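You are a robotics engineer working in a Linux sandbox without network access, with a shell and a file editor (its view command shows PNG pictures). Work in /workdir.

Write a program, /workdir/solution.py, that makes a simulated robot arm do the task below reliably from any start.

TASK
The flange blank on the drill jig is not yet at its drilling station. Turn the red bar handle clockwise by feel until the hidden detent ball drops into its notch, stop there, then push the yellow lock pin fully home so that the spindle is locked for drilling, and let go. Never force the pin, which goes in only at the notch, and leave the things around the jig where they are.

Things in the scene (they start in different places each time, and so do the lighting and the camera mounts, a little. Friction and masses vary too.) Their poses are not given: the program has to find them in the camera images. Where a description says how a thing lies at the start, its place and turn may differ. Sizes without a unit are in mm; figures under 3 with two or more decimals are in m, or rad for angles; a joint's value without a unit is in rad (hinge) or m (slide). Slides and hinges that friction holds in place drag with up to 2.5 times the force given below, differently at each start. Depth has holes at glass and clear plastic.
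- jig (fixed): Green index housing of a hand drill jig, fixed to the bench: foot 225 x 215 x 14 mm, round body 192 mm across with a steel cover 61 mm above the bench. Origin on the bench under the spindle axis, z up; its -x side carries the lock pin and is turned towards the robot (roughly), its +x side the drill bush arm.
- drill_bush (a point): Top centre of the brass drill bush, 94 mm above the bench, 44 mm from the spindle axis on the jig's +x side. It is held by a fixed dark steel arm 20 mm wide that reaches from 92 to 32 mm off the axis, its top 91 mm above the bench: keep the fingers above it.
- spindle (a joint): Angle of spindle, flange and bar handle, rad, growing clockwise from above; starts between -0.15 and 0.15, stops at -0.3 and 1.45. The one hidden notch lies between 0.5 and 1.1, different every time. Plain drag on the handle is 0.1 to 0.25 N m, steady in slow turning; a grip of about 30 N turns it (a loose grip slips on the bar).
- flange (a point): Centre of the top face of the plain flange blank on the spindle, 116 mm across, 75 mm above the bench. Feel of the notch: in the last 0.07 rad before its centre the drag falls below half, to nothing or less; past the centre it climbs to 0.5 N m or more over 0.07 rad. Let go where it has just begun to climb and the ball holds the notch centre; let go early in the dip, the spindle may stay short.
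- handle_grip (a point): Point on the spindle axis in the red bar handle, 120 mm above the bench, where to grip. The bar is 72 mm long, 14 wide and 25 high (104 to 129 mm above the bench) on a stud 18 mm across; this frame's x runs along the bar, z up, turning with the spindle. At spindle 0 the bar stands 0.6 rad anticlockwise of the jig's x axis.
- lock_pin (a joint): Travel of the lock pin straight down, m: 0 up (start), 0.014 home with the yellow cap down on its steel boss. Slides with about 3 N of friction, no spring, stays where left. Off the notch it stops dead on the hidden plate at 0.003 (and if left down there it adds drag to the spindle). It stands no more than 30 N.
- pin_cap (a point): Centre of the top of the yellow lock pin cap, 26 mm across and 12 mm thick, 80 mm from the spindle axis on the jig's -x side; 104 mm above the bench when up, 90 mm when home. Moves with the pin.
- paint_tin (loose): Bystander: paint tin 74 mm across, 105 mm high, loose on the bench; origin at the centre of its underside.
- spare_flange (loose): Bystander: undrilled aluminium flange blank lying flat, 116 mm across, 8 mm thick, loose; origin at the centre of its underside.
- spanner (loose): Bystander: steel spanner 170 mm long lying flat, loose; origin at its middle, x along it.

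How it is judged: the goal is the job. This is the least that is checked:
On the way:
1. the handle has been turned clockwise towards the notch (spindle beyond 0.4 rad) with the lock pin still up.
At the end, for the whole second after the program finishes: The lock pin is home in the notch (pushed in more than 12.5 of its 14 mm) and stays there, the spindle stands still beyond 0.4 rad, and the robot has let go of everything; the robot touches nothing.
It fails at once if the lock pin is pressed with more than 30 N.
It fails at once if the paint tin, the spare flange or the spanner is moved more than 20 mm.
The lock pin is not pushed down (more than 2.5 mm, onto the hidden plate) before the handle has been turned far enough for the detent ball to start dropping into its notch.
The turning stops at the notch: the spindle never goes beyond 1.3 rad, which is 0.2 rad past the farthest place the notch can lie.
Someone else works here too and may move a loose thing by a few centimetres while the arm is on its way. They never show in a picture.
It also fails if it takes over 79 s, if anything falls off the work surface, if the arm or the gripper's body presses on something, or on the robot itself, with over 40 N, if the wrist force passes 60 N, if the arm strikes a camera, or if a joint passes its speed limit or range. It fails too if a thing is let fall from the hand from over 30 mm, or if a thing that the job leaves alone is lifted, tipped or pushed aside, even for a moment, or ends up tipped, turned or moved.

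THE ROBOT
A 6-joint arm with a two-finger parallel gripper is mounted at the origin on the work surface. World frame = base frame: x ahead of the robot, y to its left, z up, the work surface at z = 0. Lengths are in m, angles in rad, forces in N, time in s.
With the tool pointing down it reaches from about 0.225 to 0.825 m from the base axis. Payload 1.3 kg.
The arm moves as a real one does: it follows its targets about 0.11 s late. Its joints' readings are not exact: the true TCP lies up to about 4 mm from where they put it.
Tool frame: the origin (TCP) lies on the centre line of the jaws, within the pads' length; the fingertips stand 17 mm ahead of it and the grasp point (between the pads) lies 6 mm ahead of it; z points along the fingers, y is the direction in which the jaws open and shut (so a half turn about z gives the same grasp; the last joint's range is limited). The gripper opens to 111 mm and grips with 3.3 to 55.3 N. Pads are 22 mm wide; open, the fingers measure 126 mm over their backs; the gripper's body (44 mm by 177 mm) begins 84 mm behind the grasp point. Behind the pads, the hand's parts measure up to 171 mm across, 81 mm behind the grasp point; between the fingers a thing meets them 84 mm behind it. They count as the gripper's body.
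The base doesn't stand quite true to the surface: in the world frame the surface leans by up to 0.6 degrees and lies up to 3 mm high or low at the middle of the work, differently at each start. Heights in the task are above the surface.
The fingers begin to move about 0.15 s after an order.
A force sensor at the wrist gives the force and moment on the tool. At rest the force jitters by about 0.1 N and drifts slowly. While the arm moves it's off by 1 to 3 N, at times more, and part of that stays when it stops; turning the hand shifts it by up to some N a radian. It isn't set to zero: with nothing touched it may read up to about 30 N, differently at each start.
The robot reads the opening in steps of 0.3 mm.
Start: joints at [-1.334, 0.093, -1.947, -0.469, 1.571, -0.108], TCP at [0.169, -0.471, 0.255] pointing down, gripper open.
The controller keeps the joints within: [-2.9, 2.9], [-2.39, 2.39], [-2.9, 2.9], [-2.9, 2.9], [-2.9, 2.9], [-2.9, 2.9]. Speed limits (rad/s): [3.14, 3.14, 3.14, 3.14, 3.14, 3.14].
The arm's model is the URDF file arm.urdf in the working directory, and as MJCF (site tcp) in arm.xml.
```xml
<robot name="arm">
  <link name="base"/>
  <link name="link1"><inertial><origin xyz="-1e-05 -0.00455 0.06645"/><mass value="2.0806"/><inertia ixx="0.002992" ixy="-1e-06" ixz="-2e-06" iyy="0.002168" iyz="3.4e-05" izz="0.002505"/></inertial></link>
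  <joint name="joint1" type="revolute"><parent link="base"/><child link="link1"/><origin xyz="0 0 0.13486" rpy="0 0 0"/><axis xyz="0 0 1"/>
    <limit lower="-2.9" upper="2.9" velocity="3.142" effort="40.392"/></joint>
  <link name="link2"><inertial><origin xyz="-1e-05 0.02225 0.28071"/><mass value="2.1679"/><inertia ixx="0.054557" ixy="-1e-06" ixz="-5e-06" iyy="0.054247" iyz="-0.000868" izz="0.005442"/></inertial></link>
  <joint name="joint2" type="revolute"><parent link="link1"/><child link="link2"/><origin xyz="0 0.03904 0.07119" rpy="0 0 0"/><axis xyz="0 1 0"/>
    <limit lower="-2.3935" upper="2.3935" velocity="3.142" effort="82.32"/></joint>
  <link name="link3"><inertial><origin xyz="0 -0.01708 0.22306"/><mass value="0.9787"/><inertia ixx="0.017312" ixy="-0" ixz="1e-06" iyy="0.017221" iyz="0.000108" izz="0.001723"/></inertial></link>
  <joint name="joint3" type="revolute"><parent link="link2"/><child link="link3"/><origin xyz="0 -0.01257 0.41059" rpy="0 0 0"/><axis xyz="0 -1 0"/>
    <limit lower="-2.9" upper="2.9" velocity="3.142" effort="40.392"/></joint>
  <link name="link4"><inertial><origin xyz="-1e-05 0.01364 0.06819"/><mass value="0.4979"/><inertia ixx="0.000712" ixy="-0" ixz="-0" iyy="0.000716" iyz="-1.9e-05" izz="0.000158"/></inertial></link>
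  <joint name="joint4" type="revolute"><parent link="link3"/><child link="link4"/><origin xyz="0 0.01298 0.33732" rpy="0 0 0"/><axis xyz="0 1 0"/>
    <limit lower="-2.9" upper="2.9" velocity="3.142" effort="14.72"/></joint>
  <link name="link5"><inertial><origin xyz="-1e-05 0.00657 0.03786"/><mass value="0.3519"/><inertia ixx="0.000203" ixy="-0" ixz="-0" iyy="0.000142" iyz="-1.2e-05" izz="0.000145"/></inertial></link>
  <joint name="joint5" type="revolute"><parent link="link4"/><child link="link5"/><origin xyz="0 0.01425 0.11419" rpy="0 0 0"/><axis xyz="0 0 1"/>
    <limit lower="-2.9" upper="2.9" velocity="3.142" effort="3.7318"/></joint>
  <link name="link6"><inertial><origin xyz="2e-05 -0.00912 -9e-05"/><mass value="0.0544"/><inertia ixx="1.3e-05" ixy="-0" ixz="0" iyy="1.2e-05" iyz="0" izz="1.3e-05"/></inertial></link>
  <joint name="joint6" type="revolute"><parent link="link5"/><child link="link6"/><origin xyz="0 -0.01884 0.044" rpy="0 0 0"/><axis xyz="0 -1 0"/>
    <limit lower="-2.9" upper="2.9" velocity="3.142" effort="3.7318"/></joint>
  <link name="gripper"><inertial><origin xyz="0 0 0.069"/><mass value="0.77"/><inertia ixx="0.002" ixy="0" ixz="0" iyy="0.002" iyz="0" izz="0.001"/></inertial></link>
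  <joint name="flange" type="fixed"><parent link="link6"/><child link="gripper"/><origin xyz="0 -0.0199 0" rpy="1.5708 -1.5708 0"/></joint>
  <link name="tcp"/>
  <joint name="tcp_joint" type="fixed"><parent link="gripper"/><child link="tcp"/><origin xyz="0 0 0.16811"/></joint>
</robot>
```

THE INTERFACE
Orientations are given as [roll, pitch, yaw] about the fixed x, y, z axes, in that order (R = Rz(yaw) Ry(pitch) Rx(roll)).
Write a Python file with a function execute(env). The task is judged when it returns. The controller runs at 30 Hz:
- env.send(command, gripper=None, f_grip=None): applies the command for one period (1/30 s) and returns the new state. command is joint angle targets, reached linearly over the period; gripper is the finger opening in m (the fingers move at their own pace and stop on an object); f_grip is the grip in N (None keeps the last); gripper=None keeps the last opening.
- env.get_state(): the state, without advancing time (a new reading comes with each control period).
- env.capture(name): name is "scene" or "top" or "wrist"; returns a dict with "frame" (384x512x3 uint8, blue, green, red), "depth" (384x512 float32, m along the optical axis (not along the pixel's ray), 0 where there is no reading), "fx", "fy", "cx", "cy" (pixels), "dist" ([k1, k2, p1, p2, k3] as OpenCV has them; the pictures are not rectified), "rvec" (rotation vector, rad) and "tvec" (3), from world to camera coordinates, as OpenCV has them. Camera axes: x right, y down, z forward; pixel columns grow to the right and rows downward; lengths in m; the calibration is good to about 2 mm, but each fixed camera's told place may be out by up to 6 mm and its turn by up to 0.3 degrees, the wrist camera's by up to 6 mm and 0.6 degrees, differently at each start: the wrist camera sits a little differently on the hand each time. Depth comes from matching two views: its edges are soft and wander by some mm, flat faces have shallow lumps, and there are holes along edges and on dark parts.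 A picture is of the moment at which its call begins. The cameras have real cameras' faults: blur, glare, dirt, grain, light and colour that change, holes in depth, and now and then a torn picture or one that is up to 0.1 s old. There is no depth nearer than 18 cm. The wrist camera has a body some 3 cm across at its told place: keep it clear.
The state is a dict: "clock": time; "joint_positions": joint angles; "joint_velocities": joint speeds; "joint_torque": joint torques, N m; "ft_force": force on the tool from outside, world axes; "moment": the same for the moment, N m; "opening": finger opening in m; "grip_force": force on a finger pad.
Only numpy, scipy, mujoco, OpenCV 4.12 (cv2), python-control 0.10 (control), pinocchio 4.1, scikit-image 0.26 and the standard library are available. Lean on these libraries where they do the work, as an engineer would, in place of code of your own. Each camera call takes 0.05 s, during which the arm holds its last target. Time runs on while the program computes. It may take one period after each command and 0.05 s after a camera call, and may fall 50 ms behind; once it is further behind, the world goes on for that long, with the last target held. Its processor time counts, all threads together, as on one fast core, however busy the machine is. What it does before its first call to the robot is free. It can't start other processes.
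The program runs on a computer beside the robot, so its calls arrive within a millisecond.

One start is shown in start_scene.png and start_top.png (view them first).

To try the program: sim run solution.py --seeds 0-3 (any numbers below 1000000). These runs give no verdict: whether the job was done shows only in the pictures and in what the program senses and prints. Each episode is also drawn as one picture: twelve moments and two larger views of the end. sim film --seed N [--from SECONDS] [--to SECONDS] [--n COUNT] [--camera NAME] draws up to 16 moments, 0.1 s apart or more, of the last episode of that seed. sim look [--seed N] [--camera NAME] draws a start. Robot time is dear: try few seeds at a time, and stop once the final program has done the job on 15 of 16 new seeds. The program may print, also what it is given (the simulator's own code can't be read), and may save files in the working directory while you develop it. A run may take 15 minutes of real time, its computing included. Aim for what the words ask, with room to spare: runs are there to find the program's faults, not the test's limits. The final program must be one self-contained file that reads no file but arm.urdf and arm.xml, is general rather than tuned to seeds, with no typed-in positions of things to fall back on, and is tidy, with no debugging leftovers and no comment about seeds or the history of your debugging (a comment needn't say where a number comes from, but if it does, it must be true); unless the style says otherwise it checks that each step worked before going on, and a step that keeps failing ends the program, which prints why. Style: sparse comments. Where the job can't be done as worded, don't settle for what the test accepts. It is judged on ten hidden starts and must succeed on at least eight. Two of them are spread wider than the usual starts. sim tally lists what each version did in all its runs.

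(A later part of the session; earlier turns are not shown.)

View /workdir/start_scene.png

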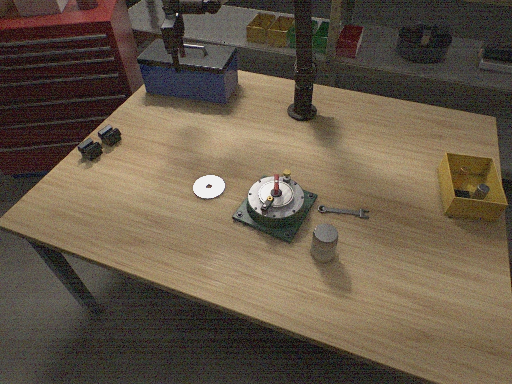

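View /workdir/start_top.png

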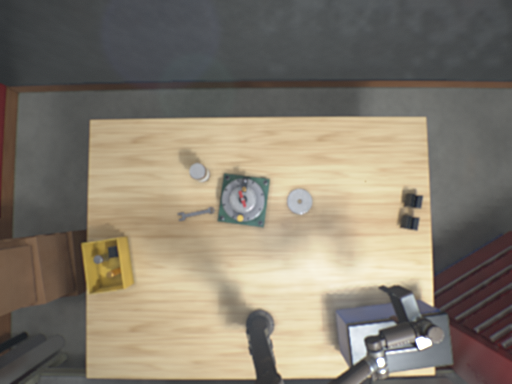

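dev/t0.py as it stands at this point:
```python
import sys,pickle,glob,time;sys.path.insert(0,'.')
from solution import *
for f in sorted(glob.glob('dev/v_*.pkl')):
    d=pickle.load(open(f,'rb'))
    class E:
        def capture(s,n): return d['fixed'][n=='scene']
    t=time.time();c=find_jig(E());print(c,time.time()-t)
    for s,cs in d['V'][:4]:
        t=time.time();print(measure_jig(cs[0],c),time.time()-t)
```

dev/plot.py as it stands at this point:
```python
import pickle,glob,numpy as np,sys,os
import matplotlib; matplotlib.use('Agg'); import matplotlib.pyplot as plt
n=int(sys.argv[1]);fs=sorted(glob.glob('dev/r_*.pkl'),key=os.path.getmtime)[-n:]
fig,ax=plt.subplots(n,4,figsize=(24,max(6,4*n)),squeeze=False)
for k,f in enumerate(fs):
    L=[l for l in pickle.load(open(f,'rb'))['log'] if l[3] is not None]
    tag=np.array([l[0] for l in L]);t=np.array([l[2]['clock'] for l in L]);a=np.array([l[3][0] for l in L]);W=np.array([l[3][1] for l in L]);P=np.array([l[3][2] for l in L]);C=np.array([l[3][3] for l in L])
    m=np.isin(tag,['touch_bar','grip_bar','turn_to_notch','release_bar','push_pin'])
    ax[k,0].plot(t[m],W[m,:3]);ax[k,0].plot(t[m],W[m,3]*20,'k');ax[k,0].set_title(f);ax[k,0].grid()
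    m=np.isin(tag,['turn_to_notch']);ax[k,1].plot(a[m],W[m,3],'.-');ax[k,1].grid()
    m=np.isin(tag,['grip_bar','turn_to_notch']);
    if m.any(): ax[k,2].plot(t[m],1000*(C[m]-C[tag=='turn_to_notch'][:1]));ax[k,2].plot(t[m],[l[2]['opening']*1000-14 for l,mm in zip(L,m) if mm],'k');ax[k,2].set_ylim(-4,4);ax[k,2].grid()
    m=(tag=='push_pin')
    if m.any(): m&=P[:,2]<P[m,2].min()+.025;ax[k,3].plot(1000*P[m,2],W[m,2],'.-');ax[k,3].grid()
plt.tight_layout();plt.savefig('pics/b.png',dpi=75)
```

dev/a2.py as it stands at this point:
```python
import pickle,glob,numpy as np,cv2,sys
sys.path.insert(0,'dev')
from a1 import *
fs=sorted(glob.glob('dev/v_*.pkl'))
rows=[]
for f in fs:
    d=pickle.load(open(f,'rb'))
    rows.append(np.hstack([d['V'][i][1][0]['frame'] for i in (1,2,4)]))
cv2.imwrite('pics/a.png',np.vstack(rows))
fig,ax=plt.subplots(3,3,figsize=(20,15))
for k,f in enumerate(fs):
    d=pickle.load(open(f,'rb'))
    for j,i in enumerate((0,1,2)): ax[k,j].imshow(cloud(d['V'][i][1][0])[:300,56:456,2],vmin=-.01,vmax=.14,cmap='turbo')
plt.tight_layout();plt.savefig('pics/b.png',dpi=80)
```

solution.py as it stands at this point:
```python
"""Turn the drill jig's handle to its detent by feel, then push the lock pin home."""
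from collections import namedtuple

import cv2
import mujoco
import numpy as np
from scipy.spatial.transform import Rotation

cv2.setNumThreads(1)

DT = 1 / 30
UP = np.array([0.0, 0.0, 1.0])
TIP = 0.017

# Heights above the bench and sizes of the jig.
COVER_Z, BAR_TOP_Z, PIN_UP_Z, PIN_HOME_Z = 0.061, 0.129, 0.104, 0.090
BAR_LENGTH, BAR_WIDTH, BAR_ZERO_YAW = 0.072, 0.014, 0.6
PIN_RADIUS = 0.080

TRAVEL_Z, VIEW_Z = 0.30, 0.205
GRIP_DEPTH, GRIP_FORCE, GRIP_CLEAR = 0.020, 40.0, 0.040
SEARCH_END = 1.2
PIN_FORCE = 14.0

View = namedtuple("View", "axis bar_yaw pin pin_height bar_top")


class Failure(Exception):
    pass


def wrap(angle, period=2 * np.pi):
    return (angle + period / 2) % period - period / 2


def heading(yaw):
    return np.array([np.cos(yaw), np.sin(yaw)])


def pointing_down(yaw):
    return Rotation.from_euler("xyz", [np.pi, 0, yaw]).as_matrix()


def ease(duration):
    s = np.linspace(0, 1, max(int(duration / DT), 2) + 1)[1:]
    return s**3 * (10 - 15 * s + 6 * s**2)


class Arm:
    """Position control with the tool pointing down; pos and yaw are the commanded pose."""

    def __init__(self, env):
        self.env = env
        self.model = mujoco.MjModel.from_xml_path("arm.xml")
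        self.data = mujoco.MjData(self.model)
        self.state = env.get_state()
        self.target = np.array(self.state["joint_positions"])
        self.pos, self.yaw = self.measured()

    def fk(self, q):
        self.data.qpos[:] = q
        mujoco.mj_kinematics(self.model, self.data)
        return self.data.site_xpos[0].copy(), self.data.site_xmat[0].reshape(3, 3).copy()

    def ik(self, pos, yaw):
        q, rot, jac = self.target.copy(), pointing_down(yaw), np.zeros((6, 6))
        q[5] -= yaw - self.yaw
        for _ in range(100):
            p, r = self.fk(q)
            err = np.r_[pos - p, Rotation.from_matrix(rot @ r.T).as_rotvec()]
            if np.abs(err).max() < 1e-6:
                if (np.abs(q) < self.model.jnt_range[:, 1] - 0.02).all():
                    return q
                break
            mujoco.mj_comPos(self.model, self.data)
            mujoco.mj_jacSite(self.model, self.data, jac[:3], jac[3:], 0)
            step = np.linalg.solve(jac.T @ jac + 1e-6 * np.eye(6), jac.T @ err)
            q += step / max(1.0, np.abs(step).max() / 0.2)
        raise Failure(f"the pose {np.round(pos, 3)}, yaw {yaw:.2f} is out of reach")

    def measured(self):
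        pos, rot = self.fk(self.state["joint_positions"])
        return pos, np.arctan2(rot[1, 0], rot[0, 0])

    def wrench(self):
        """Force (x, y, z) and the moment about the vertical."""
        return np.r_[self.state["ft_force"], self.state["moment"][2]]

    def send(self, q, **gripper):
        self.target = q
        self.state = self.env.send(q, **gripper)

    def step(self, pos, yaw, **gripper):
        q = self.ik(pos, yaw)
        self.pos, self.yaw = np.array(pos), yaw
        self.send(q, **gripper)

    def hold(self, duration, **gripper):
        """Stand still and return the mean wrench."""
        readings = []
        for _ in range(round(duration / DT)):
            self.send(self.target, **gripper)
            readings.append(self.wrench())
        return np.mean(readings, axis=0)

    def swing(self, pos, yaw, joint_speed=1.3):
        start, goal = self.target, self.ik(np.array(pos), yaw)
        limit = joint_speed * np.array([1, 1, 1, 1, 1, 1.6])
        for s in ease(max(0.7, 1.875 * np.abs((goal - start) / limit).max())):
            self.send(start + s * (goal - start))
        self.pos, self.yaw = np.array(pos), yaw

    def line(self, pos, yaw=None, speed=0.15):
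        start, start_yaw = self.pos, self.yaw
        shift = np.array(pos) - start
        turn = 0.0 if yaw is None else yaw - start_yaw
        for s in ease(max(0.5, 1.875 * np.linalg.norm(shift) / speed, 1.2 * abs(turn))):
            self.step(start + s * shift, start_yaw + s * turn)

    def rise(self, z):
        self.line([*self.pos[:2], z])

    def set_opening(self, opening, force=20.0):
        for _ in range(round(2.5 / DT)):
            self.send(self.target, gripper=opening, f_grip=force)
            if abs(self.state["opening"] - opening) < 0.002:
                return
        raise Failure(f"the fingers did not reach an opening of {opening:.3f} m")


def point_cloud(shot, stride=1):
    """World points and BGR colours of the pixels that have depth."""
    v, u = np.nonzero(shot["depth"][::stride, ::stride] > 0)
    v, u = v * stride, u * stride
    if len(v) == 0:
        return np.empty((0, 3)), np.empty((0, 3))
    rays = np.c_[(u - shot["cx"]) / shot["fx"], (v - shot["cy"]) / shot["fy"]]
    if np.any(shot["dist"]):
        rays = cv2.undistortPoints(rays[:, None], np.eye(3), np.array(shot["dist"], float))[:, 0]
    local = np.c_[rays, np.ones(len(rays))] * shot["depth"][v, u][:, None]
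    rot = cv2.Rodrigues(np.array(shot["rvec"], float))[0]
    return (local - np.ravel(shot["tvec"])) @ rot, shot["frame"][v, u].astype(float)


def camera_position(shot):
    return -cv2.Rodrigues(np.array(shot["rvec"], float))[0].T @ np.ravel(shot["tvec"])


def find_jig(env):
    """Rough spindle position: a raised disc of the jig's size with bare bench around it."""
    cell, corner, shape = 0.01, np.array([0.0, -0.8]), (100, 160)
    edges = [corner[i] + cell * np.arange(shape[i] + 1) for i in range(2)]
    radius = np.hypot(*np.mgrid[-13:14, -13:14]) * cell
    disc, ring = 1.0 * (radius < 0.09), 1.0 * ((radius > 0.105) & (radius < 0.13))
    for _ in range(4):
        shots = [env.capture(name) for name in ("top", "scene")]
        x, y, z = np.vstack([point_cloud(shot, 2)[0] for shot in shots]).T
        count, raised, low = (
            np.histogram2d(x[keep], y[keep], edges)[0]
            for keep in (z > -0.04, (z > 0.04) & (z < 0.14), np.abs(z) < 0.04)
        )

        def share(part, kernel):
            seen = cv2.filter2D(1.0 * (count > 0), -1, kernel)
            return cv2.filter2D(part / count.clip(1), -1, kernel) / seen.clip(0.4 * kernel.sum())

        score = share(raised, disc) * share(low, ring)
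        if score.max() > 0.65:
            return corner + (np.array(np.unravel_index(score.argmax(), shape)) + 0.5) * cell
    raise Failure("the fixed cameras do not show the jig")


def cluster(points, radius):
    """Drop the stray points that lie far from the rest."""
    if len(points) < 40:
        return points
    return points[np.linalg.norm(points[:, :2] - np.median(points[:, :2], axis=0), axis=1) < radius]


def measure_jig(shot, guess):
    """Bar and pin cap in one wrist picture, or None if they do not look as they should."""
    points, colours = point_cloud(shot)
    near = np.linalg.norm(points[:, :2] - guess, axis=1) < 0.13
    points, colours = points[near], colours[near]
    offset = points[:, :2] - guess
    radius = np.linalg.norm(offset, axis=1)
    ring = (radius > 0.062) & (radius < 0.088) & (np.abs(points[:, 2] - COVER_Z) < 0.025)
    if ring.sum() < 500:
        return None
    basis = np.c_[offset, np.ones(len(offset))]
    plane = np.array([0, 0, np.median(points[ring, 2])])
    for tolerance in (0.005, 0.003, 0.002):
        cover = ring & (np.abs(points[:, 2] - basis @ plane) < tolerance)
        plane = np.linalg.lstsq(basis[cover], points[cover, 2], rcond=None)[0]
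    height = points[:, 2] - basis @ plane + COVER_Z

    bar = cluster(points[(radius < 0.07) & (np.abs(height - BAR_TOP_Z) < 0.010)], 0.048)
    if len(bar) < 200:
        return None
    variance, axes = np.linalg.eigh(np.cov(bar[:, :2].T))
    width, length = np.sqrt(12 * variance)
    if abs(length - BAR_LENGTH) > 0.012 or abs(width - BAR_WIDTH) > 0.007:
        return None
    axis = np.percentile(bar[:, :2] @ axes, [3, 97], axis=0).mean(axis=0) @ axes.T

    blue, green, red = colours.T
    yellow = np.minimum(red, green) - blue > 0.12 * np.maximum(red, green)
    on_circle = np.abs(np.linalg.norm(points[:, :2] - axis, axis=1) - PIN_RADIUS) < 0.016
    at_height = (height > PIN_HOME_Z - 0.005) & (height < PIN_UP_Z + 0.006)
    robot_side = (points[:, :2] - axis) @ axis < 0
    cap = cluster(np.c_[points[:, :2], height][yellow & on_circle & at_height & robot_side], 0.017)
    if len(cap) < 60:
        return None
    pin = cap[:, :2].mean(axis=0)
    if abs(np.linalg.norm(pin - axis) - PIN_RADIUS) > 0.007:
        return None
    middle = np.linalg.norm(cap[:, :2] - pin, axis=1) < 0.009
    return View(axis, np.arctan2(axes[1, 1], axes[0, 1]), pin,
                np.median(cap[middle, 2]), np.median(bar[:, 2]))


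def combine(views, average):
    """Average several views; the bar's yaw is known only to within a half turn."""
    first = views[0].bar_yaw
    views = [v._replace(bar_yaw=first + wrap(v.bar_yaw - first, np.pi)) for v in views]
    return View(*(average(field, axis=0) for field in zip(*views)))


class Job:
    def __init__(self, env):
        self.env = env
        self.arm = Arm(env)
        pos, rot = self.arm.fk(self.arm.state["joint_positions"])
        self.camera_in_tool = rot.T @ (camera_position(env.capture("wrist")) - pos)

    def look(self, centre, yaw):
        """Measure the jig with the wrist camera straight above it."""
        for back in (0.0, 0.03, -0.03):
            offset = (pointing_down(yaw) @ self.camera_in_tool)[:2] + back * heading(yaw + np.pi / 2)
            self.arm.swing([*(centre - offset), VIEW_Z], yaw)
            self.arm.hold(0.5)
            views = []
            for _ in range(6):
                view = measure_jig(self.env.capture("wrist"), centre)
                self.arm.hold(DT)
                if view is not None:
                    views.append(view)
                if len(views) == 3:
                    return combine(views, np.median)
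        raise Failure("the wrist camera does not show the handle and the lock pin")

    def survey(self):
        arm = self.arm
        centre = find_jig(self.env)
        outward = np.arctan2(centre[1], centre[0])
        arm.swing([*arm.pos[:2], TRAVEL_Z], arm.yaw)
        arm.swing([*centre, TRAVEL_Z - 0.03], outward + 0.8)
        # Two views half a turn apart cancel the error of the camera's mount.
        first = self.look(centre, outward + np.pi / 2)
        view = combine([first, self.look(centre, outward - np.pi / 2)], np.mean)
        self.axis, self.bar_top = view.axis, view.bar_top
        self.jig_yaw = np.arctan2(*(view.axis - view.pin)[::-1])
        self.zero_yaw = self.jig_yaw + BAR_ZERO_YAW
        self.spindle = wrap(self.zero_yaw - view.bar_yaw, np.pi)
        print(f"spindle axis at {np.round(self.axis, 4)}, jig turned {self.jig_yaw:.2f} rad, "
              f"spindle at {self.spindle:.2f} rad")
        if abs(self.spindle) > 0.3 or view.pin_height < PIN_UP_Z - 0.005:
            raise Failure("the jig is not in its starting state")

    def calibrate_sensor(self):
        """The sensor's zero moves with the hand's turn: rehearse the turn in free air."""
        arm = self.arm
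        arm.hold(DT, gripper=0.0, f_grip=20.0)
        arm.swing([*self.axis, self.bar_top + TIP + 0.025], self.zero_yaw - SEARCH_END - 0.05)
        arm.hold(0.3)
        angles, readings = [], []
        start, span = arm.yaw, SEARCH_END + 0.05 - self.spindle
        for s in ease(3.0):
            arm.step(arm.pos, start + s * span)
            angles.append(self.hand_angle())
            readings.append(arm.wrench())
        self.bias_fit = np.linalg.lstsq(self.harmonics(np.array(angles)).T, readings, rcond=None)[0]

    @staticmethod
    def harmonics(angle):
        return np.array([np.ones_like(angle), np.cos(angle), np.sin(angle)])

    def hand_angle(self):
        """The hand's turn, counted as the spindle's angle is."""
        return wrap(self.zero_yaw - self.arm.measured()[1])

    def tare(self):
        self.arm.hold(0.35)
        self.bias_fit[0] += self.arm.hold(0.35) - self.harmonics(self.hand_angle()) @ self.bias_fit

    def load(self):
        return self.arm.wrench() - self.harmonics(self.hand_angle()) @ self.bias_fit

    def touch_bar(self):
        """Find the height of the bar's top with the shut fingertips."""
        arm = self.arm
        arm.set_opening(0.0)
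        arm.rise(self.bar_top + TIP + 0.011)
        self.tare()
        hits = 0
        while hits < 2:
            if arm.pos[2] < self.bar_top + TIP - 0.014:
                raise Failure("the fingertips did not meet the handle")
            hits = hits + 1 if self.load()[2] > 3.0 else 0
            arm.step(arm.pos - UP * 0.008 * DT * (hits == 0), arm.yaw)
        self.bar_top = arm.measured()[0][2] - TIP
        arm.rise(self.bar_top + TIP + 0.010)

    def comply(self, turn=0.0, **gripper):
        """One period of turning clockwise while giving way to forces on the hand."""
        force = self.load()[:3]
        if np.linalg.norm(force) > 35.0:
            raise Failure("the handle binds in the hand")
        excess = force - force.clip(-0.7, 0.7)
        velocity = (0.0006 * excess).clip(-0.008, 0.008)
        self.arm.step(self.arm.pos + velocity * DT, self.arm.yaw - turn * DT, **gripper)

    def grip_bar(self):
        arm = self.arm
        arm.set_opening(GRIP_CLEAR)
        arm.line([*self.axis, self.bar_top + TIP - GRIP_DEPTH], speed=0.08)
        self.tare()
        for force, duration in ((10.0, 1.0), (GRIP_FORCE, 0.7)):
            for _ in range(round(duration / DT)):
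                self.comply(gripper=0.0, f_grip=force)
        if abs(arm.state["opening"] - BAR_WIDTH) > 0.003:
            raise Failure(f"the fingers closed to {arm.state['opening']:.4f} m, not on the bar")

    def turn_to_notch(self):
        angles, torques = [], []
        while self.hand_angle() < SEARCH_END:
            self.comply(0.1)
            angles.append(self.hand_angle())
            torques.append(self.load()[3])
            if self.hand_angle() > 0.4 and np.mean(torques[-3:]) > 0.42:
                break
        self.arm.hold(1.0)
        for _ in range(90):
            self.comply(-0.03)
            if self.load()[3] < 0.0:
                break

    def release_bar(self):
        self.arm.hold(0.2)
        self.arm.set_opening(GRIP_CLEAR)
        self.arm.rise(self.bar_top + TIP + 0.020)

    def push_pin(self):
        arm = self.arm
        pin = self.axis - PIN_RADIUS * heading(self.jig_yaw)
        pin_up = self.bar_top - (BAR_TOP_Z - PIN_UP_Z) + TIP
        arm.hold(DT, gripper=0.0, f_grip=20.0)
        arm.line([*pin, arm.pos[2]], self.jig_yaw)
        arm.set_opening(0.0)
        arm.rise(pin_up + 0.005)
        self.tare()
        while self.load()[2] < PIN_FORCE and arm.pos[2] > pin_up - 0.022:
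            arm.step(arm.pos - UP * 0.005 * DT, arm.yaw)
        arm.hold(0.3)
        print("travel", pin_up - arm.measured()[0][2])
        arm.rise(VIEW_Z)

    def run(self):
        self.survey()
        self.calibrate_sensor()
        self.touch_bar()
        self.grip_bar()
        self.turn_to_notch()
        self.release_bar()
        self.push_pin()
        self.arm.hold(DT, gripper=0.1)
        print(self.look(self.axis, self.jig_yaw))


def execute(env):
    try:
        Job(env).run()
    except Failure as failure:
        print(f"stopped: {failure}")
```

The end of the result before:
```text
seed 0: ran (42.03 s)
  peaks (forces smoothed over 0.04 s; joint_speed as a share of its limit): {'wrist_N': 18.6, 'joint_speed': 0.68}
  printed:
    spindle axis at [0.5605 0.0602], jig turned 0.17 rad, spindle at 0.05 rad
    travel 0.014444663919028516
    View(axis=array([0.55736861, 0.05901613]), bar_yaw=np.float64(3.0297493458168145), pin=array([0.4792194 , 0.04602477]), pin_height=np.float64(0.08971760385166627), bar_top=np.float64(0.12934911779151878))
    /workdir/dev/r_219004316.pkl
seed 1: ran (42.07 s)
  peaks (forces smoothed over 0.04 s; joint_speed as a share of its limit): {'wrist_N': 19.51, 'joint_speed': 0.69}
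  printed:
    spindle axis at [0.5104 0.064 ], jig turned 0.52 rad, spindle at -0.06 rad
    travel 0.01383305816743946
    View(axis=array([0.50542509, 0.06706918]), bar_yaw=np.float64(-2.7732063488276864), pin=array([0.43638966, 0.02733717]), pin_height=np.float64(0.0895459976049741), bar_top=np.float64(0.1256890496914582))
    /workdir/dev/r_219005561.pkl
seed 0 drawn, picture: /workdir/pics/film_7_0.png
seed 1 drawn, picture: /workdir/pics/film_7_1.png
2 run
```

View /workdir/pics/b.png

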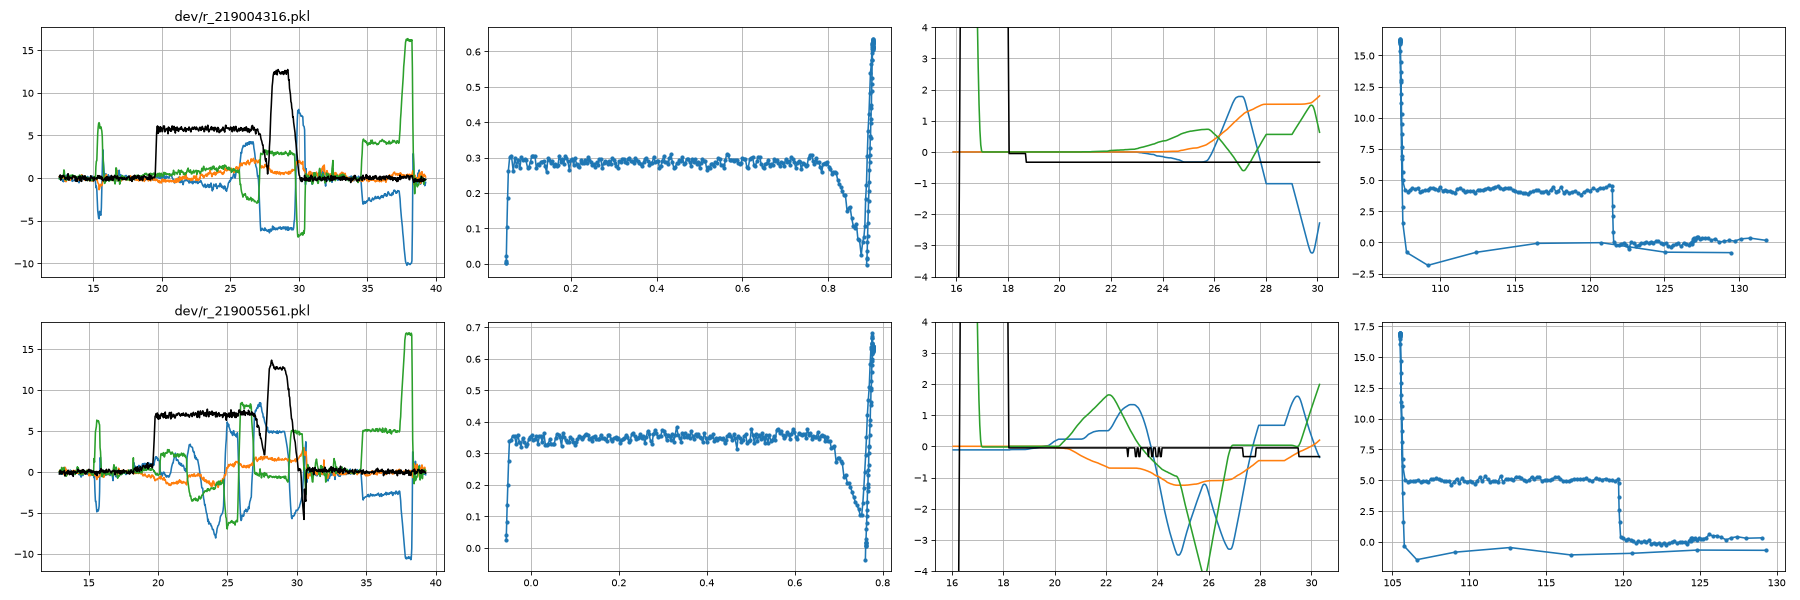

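```bash
cd /workdir; python3 - <<'E'
import pickle,glob,numpy as np
import matplotlib; matplotlib.use('Agg'); import matplotlib.pyplot as plt
fig,ax=plt.subplots(2,3,figsize=(20,10))
for k,f in enumerate(sorted(glob.glob('dev/r_*.pkl'))):
    A=pickle.load(open(f,'rb'))['log']
    L=[l for l in A if l[0]=='turn_to_notch']
    a=np.array([l[3][0] for l in L]);W=np.array([l[3][1] for l in L]);t=np.array([l[2]['clock'] for l in L])
    m=a>a.max()-.13;ax[k,0].plot(a[m],W[m,3],'.-');ax[k,0].grid()
    ax[k,1].plot(a[:15],W[:15,3],'.-');ax[k,1].grid()
    ax[k,2].plot(t,[1000*(l[3][2]-L[0][3][3]) for l in L]);ax[k,2].set_prop_cycle(None);ax[k,2].plot(t,[1000*(l[3][3]-L[0][3][3]) for l in L],'--')
    last=None
    for l in A:
        if l[0]!=last: print(l[0],round(l[2]['clock'],1),end='; ');last=l[0]
    print()
plt.tight_layout();plt.savefig('pics/b.png',dpi=75)
E
```

View /workdir/pics/b.png

View /workdir/pics/film_7_0.png

```text
survey 0.2; calibrate_sensor 8.2; touch_bar 12.5; grip_bar 15.9; turn_to_notch 19.4; release_bar 30.1; push_pin 31.2;  39.3; look 39.3; 
survey 0.2; calibrate_sensor 8.2; touch_bar 12.9; grip_bar 16.1; turn_to_notch 19.6; release_bar 30.4; push_pin 31.4;  39.3; look 39.4;
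```

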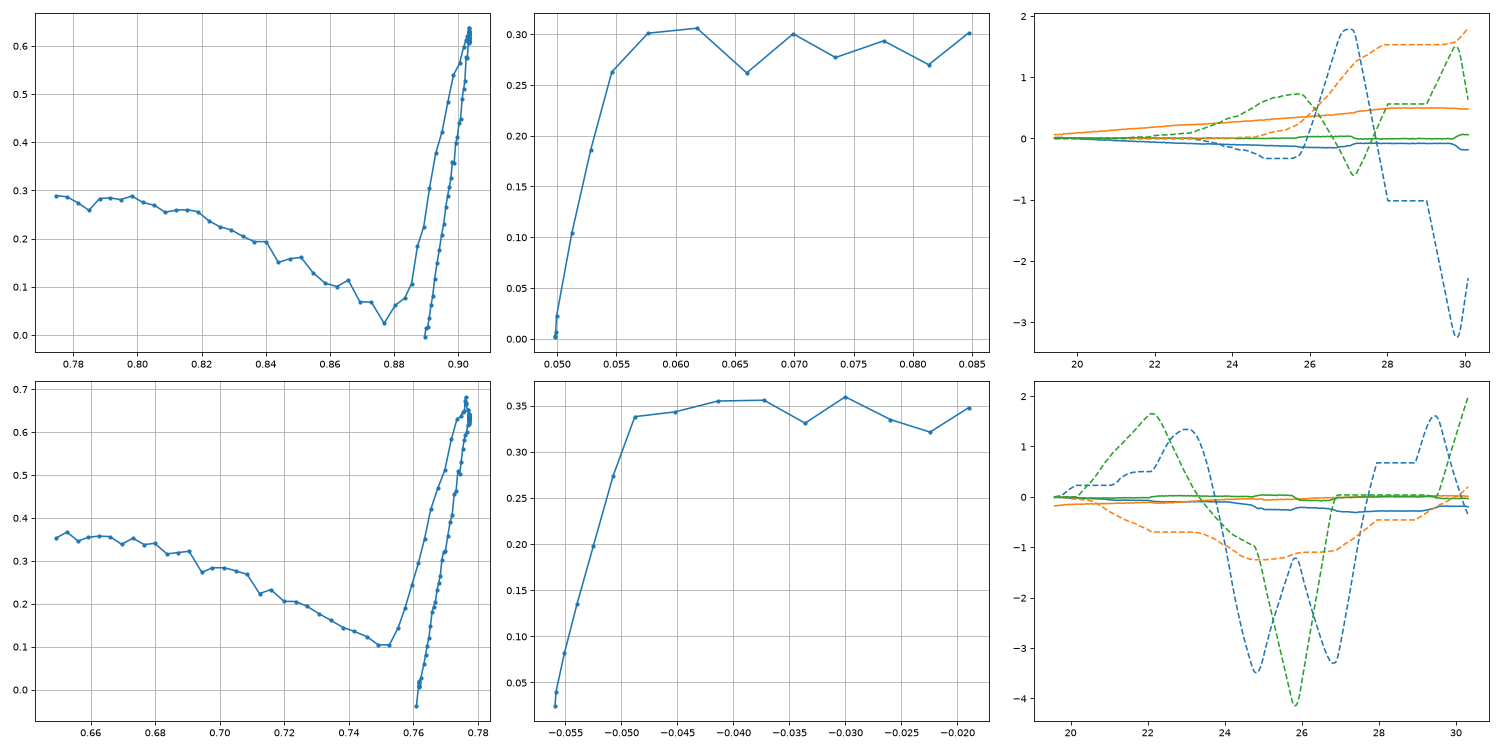

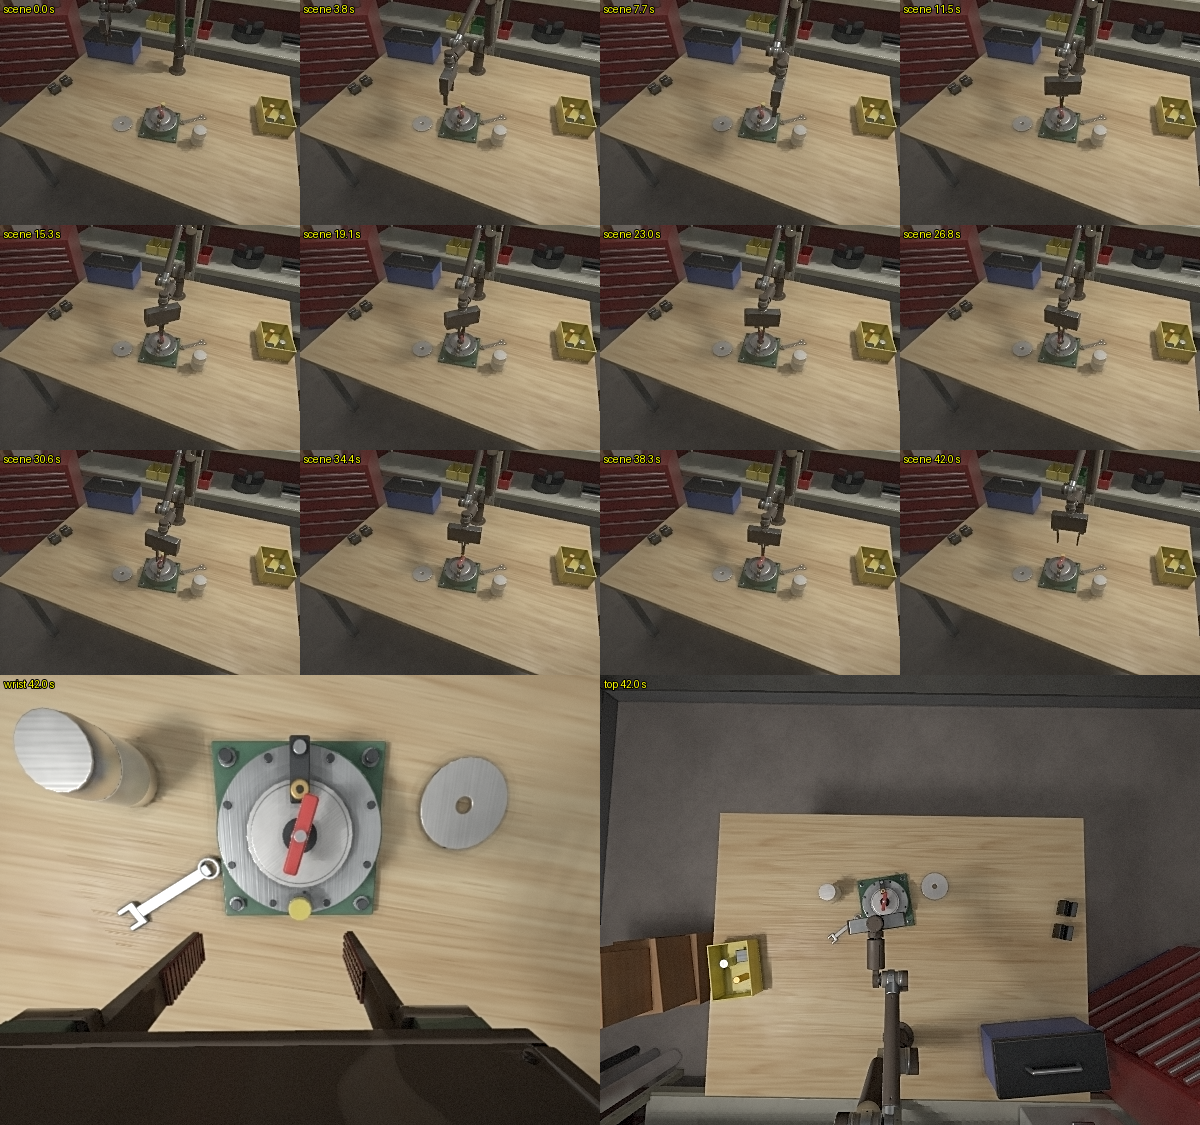

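```bash
cd /workdir; python3 - <<'E'
s=open('solution.py').read()
def rep(a,b):
    global s
    assert s.count(a)==1,a
    s=s.replace(a,b)
rep('''GRIP_DEPTH, GRIP_FORCE, GRIP_CLEAR = 0.020, 40.0, 0.040
SEARCH_END = 1.2
PIN_FORCE = 14.0
''','''GRIP_DEPTH, GRIP_FORCE, GRIP_CLEAR = 0.020, 48.0, 0.040
SEARCH_START, SEARCH_END = 0.35, 1.2
SEARCH_RATE, CREEP_RATE = 0.1, 0.035
DIP_ONSET, DIP_DEPTH = 0.06, 0.09
PIN_FORCE = 11.0
''')
rep('''    """World points and BGR colours of the pixels that have depth."""
''','')
rep("return np.empty((0, 3)), np.empty((0, 3))","return np.empty((0, 3))")
rep(''' @ rot, shot["frame"][v, u].astype(float)''',' @ rot')
rep("point_cloud(shot, 2)[0]","point_cloud(shot, 2)")
rep('''    points, colours = point_cloud(shot)
    near = np.linalg.norm(points[:, :2] - guess, axis=1) < 0.13
    points, colours = points[near], colours[near]
''','''    points = point_cloud(shot)
    points = points[np.linalg.norm(points[:, :2] - guess, axis=1) < 0.13]
''')
rep('''    blue, green, red = colours.T
    yellow = np.minimum(red, green) - blue > 0.12 * np.maximum(red, green)
''','')
rep("[yellow & on_circle","[on_circle")
rep('''    if len(cap) < 60:
        return None
    pin = cap[:, :2].mean(axis=0)
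    if abs(np.linalg.norm(pin - axis) - PIN_RADIUS) > 0.007:
        return None
    middle = np.linalg.norm(cap[:, :2] - pin, axis=1) < 0.009
''','''    if len(cap) < 60:
        return None
    cap = cap[cap[:, 2] > np.percentile(cap[:, 2], 75) - 0.004]
    pin = cap[:, :2].mean(axis=0)
    middle = np.linalg.norm(cap[:, :2] - pin, axis=1) < 0.009
    if middle.sum() < 20 or abs(np.linalg.norm(pin - axis) - PIN_RADIUS) > 0.007:
        return None
''')
rep('''        self.zero_yaw = self.jig_yaw + BAR''','''        self.pin = self.axis - PIN_RADIUS * heading(self.jig_yaw)
        self.zero_yaw = self.jig_yaw + BAR''')
i=s.index('    def touch_bar(self)')
s=s[:i]+'''    def feel_along_z(self, end, speed, limit):
        """Move straight up or down to height end; True if a force of limit stops it first."""
        arm = self.arm
        self.tare()
        sign, forces = np.sign(end - arm.pos[2]), [0.0, 0.0]
        while sign * (end - arm.pos[2]) > 1e-6:
            arm.step(arm.pos + UP * sign * min(speed * DT, abs(end - arm.pos[2])), arm.yaw)
            forces.append(-sign * self.load()[2])
            if min(forces[-2:]) > limit:
                arm.hold(0.1)
                if -sign * self.load()[2] > 0.8 * limit:
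                    return True
        return False

    def touch_bar(self):
        """Find the height of the bar's top with the shut fingertips."""
        arm = self.arm
        arm.set_opening(0.0)
        arm.rise(self.bar_top + TIP + 0.011)
        if not self.feel_along_z(self.bar_top + TIP - 0.015, 0.008, 4.0):
            raise Failure("the fingertips did not meet the handle")
        self.bar_top = arm.measured()[0][2] - TIP
        arm.rise(self.bar_top + TIP + 0.008)

    def tcp_height(self, z):
        """TCP height that puts the fingertips z above the bench."""
        return self.bar_top - BAR_TOP_Z + z + TIP

    def turn(self, rate, **gripper):
        """One period of turning clockwise, with the hand's place left to follow the bar."""
        arm, load = self.arm, self.load()
        if np.linalg.norm(load[:3]) > 30.0 or abs(load[3]) > 1.4:
            raise Failure("the handle binds")
        arm.step(arm.pos + 0.05 * (arm.measured()[0] - arm.pos), arm.yaw - rate * DT, **gripper)
        return self.load()[3]

    def grip_bar(self):
        arm = self.arm
        arm.hold(DT, gripper=GRIP_CLEAR)
        arm.line([*self.axis, arm.pos[2]], self.zero_yaw - self.spindle)
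        arm.set_opening(GRIP_CLEAR)
        if self.feel_along_z(self.tcp_height(BAR_TOP_Z - GRIP_DEPTH), 0.03, 8.0):
            raise Failure("the fingers landed on something beside the handle")
        self.tare()
        arm.hold(0.8, gripper=0.0, f_grip=12.0)
        for _ in range(round(0.8 / DT)):
            self.turn(0.0, gripper=0.0, f_grip=GRIP_FORCE)
        if abs(arm.state["opening"] - BAR_WIDTH) > 0.003:
            raise Failure(f"the fingers closed to {arm.state['opening']:.4f} m, not on the bar")

    def turn_back(self, angle):
        while self.hand_angle() > angle:
            self.turn(-0.25)

    def turn_to_notch(self):
        """Turn until the drag has dipped and climbs again; False if it never does."""
        start = self.hand_angle()
        angles, torques, dip_start = [], [], None
        while self.hand_angle() < SEARCH_END:
            torques.append(self.turn(SEARCH_RATE if dip_start is None else CREEP_RATE))
            angle = self.hand_angle()
            angles.append(angle)
            if self.zero_yaw - self.arm.yaw > angle + 0.08:
                raise Failure("the handle does not turn")
            if angle < max(SEARCH_START, start + 0.1):
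                continue
            torque = np.median(torques[-3:])
            if dip_start is None:
                behind = angle - np.array(angles)
                plain = (behind > 0.05) & (behind < min(0.25, angle - start - 0.03))
                drag = np.median(np.array(torques)[plain])
                if torque < drag - DIP_ONSET:
                    dip_start, depth = angle, 0.0
                continue
            depth = max(depth, drag - torque)
            if drag - torque < 0.25 * depth or angle > dip_start + 0.12:
                if depth > DIP_DEPTH and 0.012 < angle - dip_start <= 0.12:
                    print(f"notch at {angle:.3f} rad: drag {drag:.2f} N m, dip {depth:.2f} N m")
                    return True
                dip_start = None
        return False

    def release_bar(self):
        # Take the twist out of the grip so that the hand does not spring on as it opens.
        for _ in range(round(0.6 / DT)):
            if self.turn(-CREEP_RATE) < 0.12:
                break
        self.arm.hold(0.2)
        self.spindle = self.hand_angle()
        self.arm.set_opening(GRIP_CLEAR)
        self.arm.rise(self.tcp_height(BAR_TOP_Z + 0.018))

    def push_pin(self, force):
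        """Press the cap with the shut fingertips and return how far down it went."""
        arm = self.arm
        arm.hold(DT, gripper=0.0, f_grip=20.0)
        arm.line([*self.pin, arm.pos[2]], self.jig_yaw)
        arm.set_opening(0.0)
        arm.rise(self.tcp_height(PIN_UP_Z + 0.005))
        if not self.feel_along_z(self.tcp_height(PIN_HOME_Z - 0.009), 0.005, force):
            raise Failure("the fingertips did not meet the lock pin")
        travel = self.tcp_height(PIN_UP_Z) - arm.measured()[0][2]
        print(f"lock pin pushed down {1000 * travel:.1f} mm")
        arm.rise(self.tcp_height(BAR_TOP_Z + 0.018))
        return travel

    def lift_pin(self):
        """Pull the pin back off the hidden plate."""
        arm = self.arm
        arm.set_opening(0.05)
        arm.rise(self.tcp_height(PIN_UP_Z - 0.012))
        arm.hold(1.0, gripper=0.0, f_grip=9.0)
        self.feel_along_z(arm.pos[2] + 0.006, 0.006, 9.0)
        arm.set_opening(0.05, force=9.0)
        arm.rise(self.tcp_height(BAR_TOP_Z + 0.018))

    def pin_is_home(self):
        self.arm.hold(DT, gripper=0.11)
        self.arm.rise(VIEW_Z)
        height = self.look(self.axis, self.jig_yaw).pin_height
        print(f"pin cap seen {1000 * height:.1f} mm above the bench")
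        return height < PIN_HOME_Z + 0.0012

    def run(self):
        self.survey()
        self.calibrate_sensor()
        self.touch_bar()
        restart = None
        for _ in range(2):
            self.grip_bar()
            if restart is not None:
                self.turn_back(restart)
            found = self.turn_to_notch()
            self.release_bar()
            if not found:
                problem, restart = "no notch was felt", SEARCH_START - 0.15
            elif self.push_pin(PIN_FORCE) < 0.007:
                problem, restart = "the lock pin stops on the plate", self.spindle - 0.28
                self.lift_pin()
            else:
                if not self.pin_is_home():
                    self.push_pin(PIN_FORCE + 4.0)
                    if not self.pin_is_home():
                        raise Failure("the lock pin does not go fully home")
                return
            print(problem)
        raise Failure(f"after two tries, {problem}")

    def back_off(self):
        self.arm.hold(0.8, gripper=max(GRIP_CLEAR, self.arm.state["opening"] + 0.02))
        self.arm.rise(max(VIEW_Z, self.arm.pos[2]))


def execute(env):
    job = Job(env)
    try:
        job.run()
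        print("done: the spindle is locked at the notch")
    except Failure as failure:
        print(f"stopped: {failure}")
        job.back_off()
'''
open('solution.py','w').write(s)
E
python3 dev/t0.py | cut -c1-200 | head -5; cat solution.py dev/wrap.py > dev/d.py; sim run dev/d.py --seeds 2-5; python3 dev/plot.py 4
```

View /workdir/pics/b.png

```text
[ 0.525 -0.125] 0.03358101844787598
View(axis=array([ 0.52088651, -0.12767392]), bar_yaw=np.float64(3.090050760660447), pin=array([ 0.45633143, -0.0809033 ]), pin_height=np.float64(0.10385654184391407), bar_top=np.float64(0.121230353724
View(axis=array([ 0.52169853, -0.12712567]), bar_yaw=np.float64(3.0719584404092357), pin=array([ 0.45676061, -0.08068594]), pin_height=np.float64(0.10397398745245828), bar_top=np.float64(0.12174065151
View(axis=array([ 0.52609313, -0.13125255]), bar_yaw=np.float64(3.070893832772388), pin=array([ 0.46190804, -0.08267992]), pin_height=np.float64(0.10371095531098819), bar_top=np.float64(0.121574211909
View(axis=array([ 0.52358415, -0.12184379]), bar_yaw=np.float64(3.0799339695241645), pin=array([ 0.46038725, -0.07557632]), pin_height=np.float64(0.10385763621591779), bar_top=np.float64(0.12149682773
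seed 2: ran (41.37 s)
  peaks (forces smoothed over 0.04 s; joint_speed as a share of its limit): {'wrist_N': 16.34, 'joint_speed': 0.68}
  printed:
    spindle axis at [ 0.525  -0.1264], jig turned -0.63 rad, spindle at 0.02 rad
    notch at 0.936 rad: drag 0.34 N m, dip 0.26 N m
    lock pin pushed down 14.2 mm
    pin cap seen 89.6 mm above the bench
    done: the spindle is locked at the notch
    /workdir/dev/r_219202522.pkl
seed 3: ran (42.17 s)
  peaks (forces smoothed over 0.04 s; joint_speed as a share of its limit): {'wrist_N': 16.48, 'joint_speed': 0.69}
  printed:
    spindle axis at [ 0.5871 -0.1336], jig turned -0.40 rad, spindle at -0.12 rad
    notch at 0.763 rad: drag 0.35 N m, dip 0.26 N m
    lock pin pushed down 15.0 mm
    pin cap seen 89.5 mm above the bench
    done: the spindle is locked at the notch
    /workdir/dev/r_219201939.pkl
seed 4: ran (39.67 s)
  peaks (forces smoothed over 0.04 s; joint_speed as a share of its limit): {'wrist_N': 16.59, 'joint_speed': 0.68}
  printed:
    spindle axis at [0.5525 0.022 ], jig turned -0.16 rad, spindle at 0.02 rad
    notch at 0.733 rad: drag 0.32 N m, dip 0.27 N m
    lock pin pushed down 13.9 mm
    pin cap seen 89.3 mm above the bench
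    done: the spindle is locked at the notch
    /workdir/dev/r_219199414.pkl
seed 5: ran (41.5 s)
  peaks (forces smoothed over 0.04 s; joint_speed as a share of its limit): {'wrist_N': 16.6, 'joint_speed': 0.68}
  printed:
    spindle axis at [ 0.6495 -0.0272], jig turned -0.32 rad, spindle at -0.14 rad
    notch at 0.730 rad: drag 0.36 N m, dip 0.23 N m
    lock pin pushed down 14.1 mm
    pin cap seen 89.3 mm above the bench
    done: the spindle is locked at the notch
    /workdir/dev/r_219202645.pkl
seed 2 drawn, picture: /workdir/pics/film_11_2.png
seed 3 drawn, picture: /workdir/pics/film_11_3.png
seed 4 drawn, picture: /workdir/pics/film_11_4.png
seed 5 drawn, picture: /workdir/pics/film_11_5.png
4 run
```

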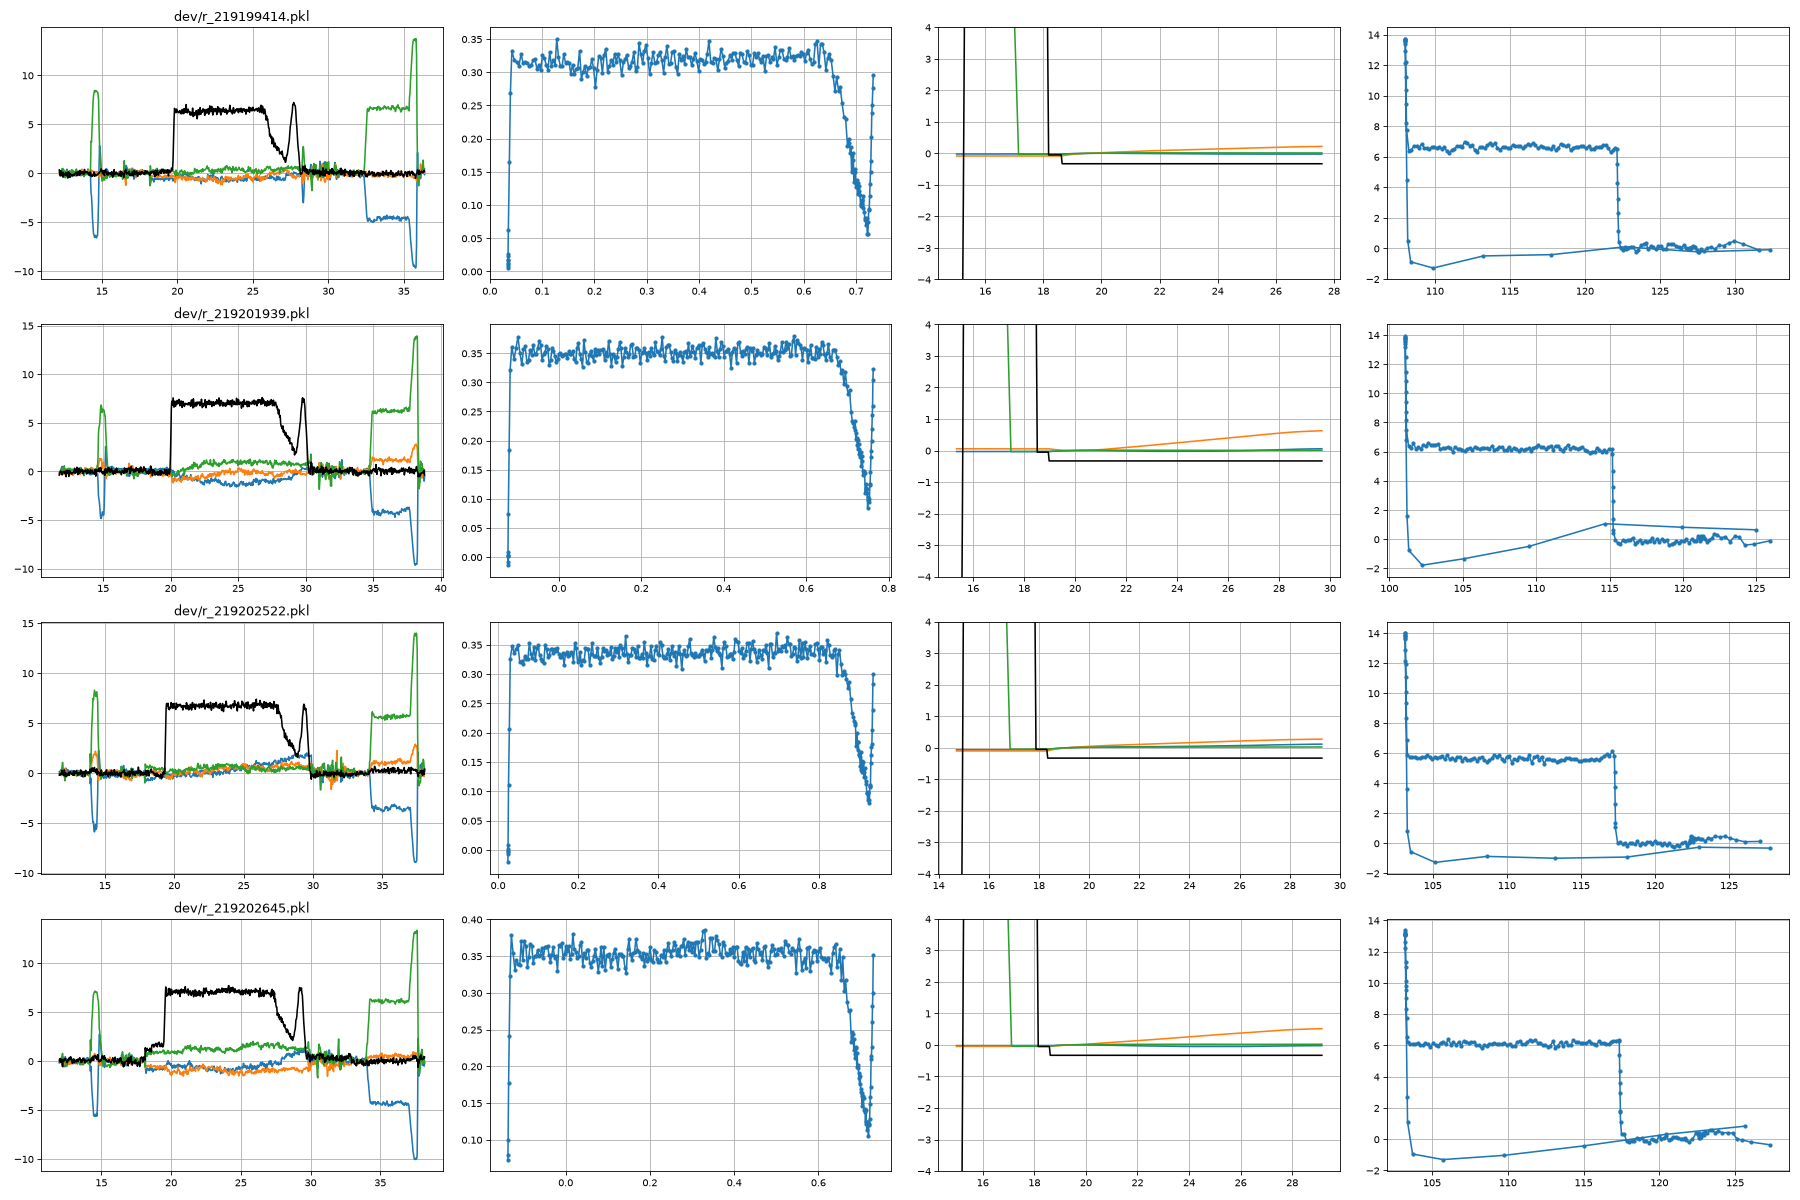

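```bash
cd /workdir; cat solution.py dev/wrap.py > dev/d.py; cat >> dev/d.py <<'E'
_t=Job.turn_to_notch
def turn_to_notch(self):
    if not hasattr(self,'once'):
        self.once=1
        while self.hand_angle()<0.87: self.turn(0.1)
        return True
    return _t(self)
Job.turn_to_notch=turn_to_notch
E
sed -i "s/'release_bar','push_pin'\]/'release_bar','push_pin','lift_pin','turn_back']/" dev/plot.py
sim run dev/d.py --seeds 2; python3 dev/plot.py 1
cat > dev/t1.py <<'E'
import sys,pickle,glob;sys.path.insert(0,'.')
import solution as S,numpy as np
for f in sorted(glob.glob('dev/r_*.pkl')):
    d=pickle.load(open(f,'rb'));sh=d['shots']
    class E:
        def capture(s,n): return [c for m,_,c in sh if m==n][0]
    c=S.find_jig(E());out=[]
    for n,i,x in sh[3:]:
        v=S.measure_jig(x,c);out.append('None' if v is None else '%.1f,%.1f/%.1f'%(*(1000*(v.axis-c)),1000*v.pin_height))
    print(f,*out)
E
python3 dev/t1.py
```

View /workdir/pics/b.png

```text
seed 2: ran (62.93 s)
  peaks (forces smoothed over 0.04 s; joint_speed as a share of its limit): {'wrist_N': 16.24, 'joint_speed': 0.68}
  printed:
    spindle axis at [ 0.525  -0.1264], jig turned -0.63 rad, spindle at 0.02 rad
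    lock pin pushed down 3.5 mm
    the lock pin stops on the plate
    notch at 0.942 rad: drag 0.55 N m, dip 0.46 N m
    lock pin pushed down 14.2 mm
    pin cap seen 89.6 mm above the bench
    done: the spindle is locked at the notch
    /workdir/dev/r_219298812.pkl
seed 2 drawn, picture: /workdir/pics/film_12_2.png
1 run
dev/r_219004316.pkl -3.7,-8.2/103.7 -3.6,-8.0/103.6 -3.7,-8.1/103.6 -5.2,-1.4/103.6 -5.4,-1.5/103.5 -5.3,-1.5/103.5 -7.6,-6.0/89.5 -7.7,-6.0/89.7 -7.6,-6.1/89.7
dev/r_219005561.pkl 0.9,-3.9/103.6 0.7,-4.1/103.6 0.8,-3.7/103.7 9.9,1.8/103.7 9.8,1.8/103.7 10.0,2.0/103.7 0.4,2.0/89.6 0.4,2.2/89.5 0.5,2.1/89.5
dev/r_219199414.pkl -3.5,-2.0/103.3 -3.8,-2.2/103.4 -3.6,-2.1/103.6 -1.5,-3.9/103.5 -1.4,-3.7/103.3 -1.5,-3.9/103.4 -1.6,-2.3/89.2 -1.6,-2.4/89.4 -1.4,-2.2/89.3
dev/r_219201939.pkl 1.3,1.7/103.7 1.4,1.7/103.5 1.7,1.8/103.5 2.5,0.9/103.5 2.8,1.1/103.5 2.9,1.1/103.5 2.7,1.7/89.5 2.8,1.9/89.5 2.9,1.7/89.5
dev/r_219202522.pkl 0.1,-6.0/103.9 0.3,-5.9/103.8 -0.0,-5.8/103.9 0.1,3.1/103.8 -0.2,3.1/103.7 -0.3,3.1/103.7 -4.3,-0.1/89.6 -4.4,0.2/89.7 -4.5,0.0/89.5
dev/r_219202645.pkl 6.1,2.2/103.6 6.2,2.2/103.6 6.0,2.1/103.7 3.0,-6.4/103.6 3.0,-6.5/103.5 3.0,-6.5/103.5 8.4,-4.9/89.5 8.3,-5.0/89.3 8.5,-5.2/89.2
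dev/r_219298812.pkl 0.1,-6.0/103.9 0.3,-5.9/103.8 -0.0,-5.8/103.9 0.1,3.1/103.8 -0.2,3.1/103.7 -0.3,3.1/103.7 -4.3,0.2/89.6 -4.5,0.2/89.6 -4.4,0.0/89.4
```

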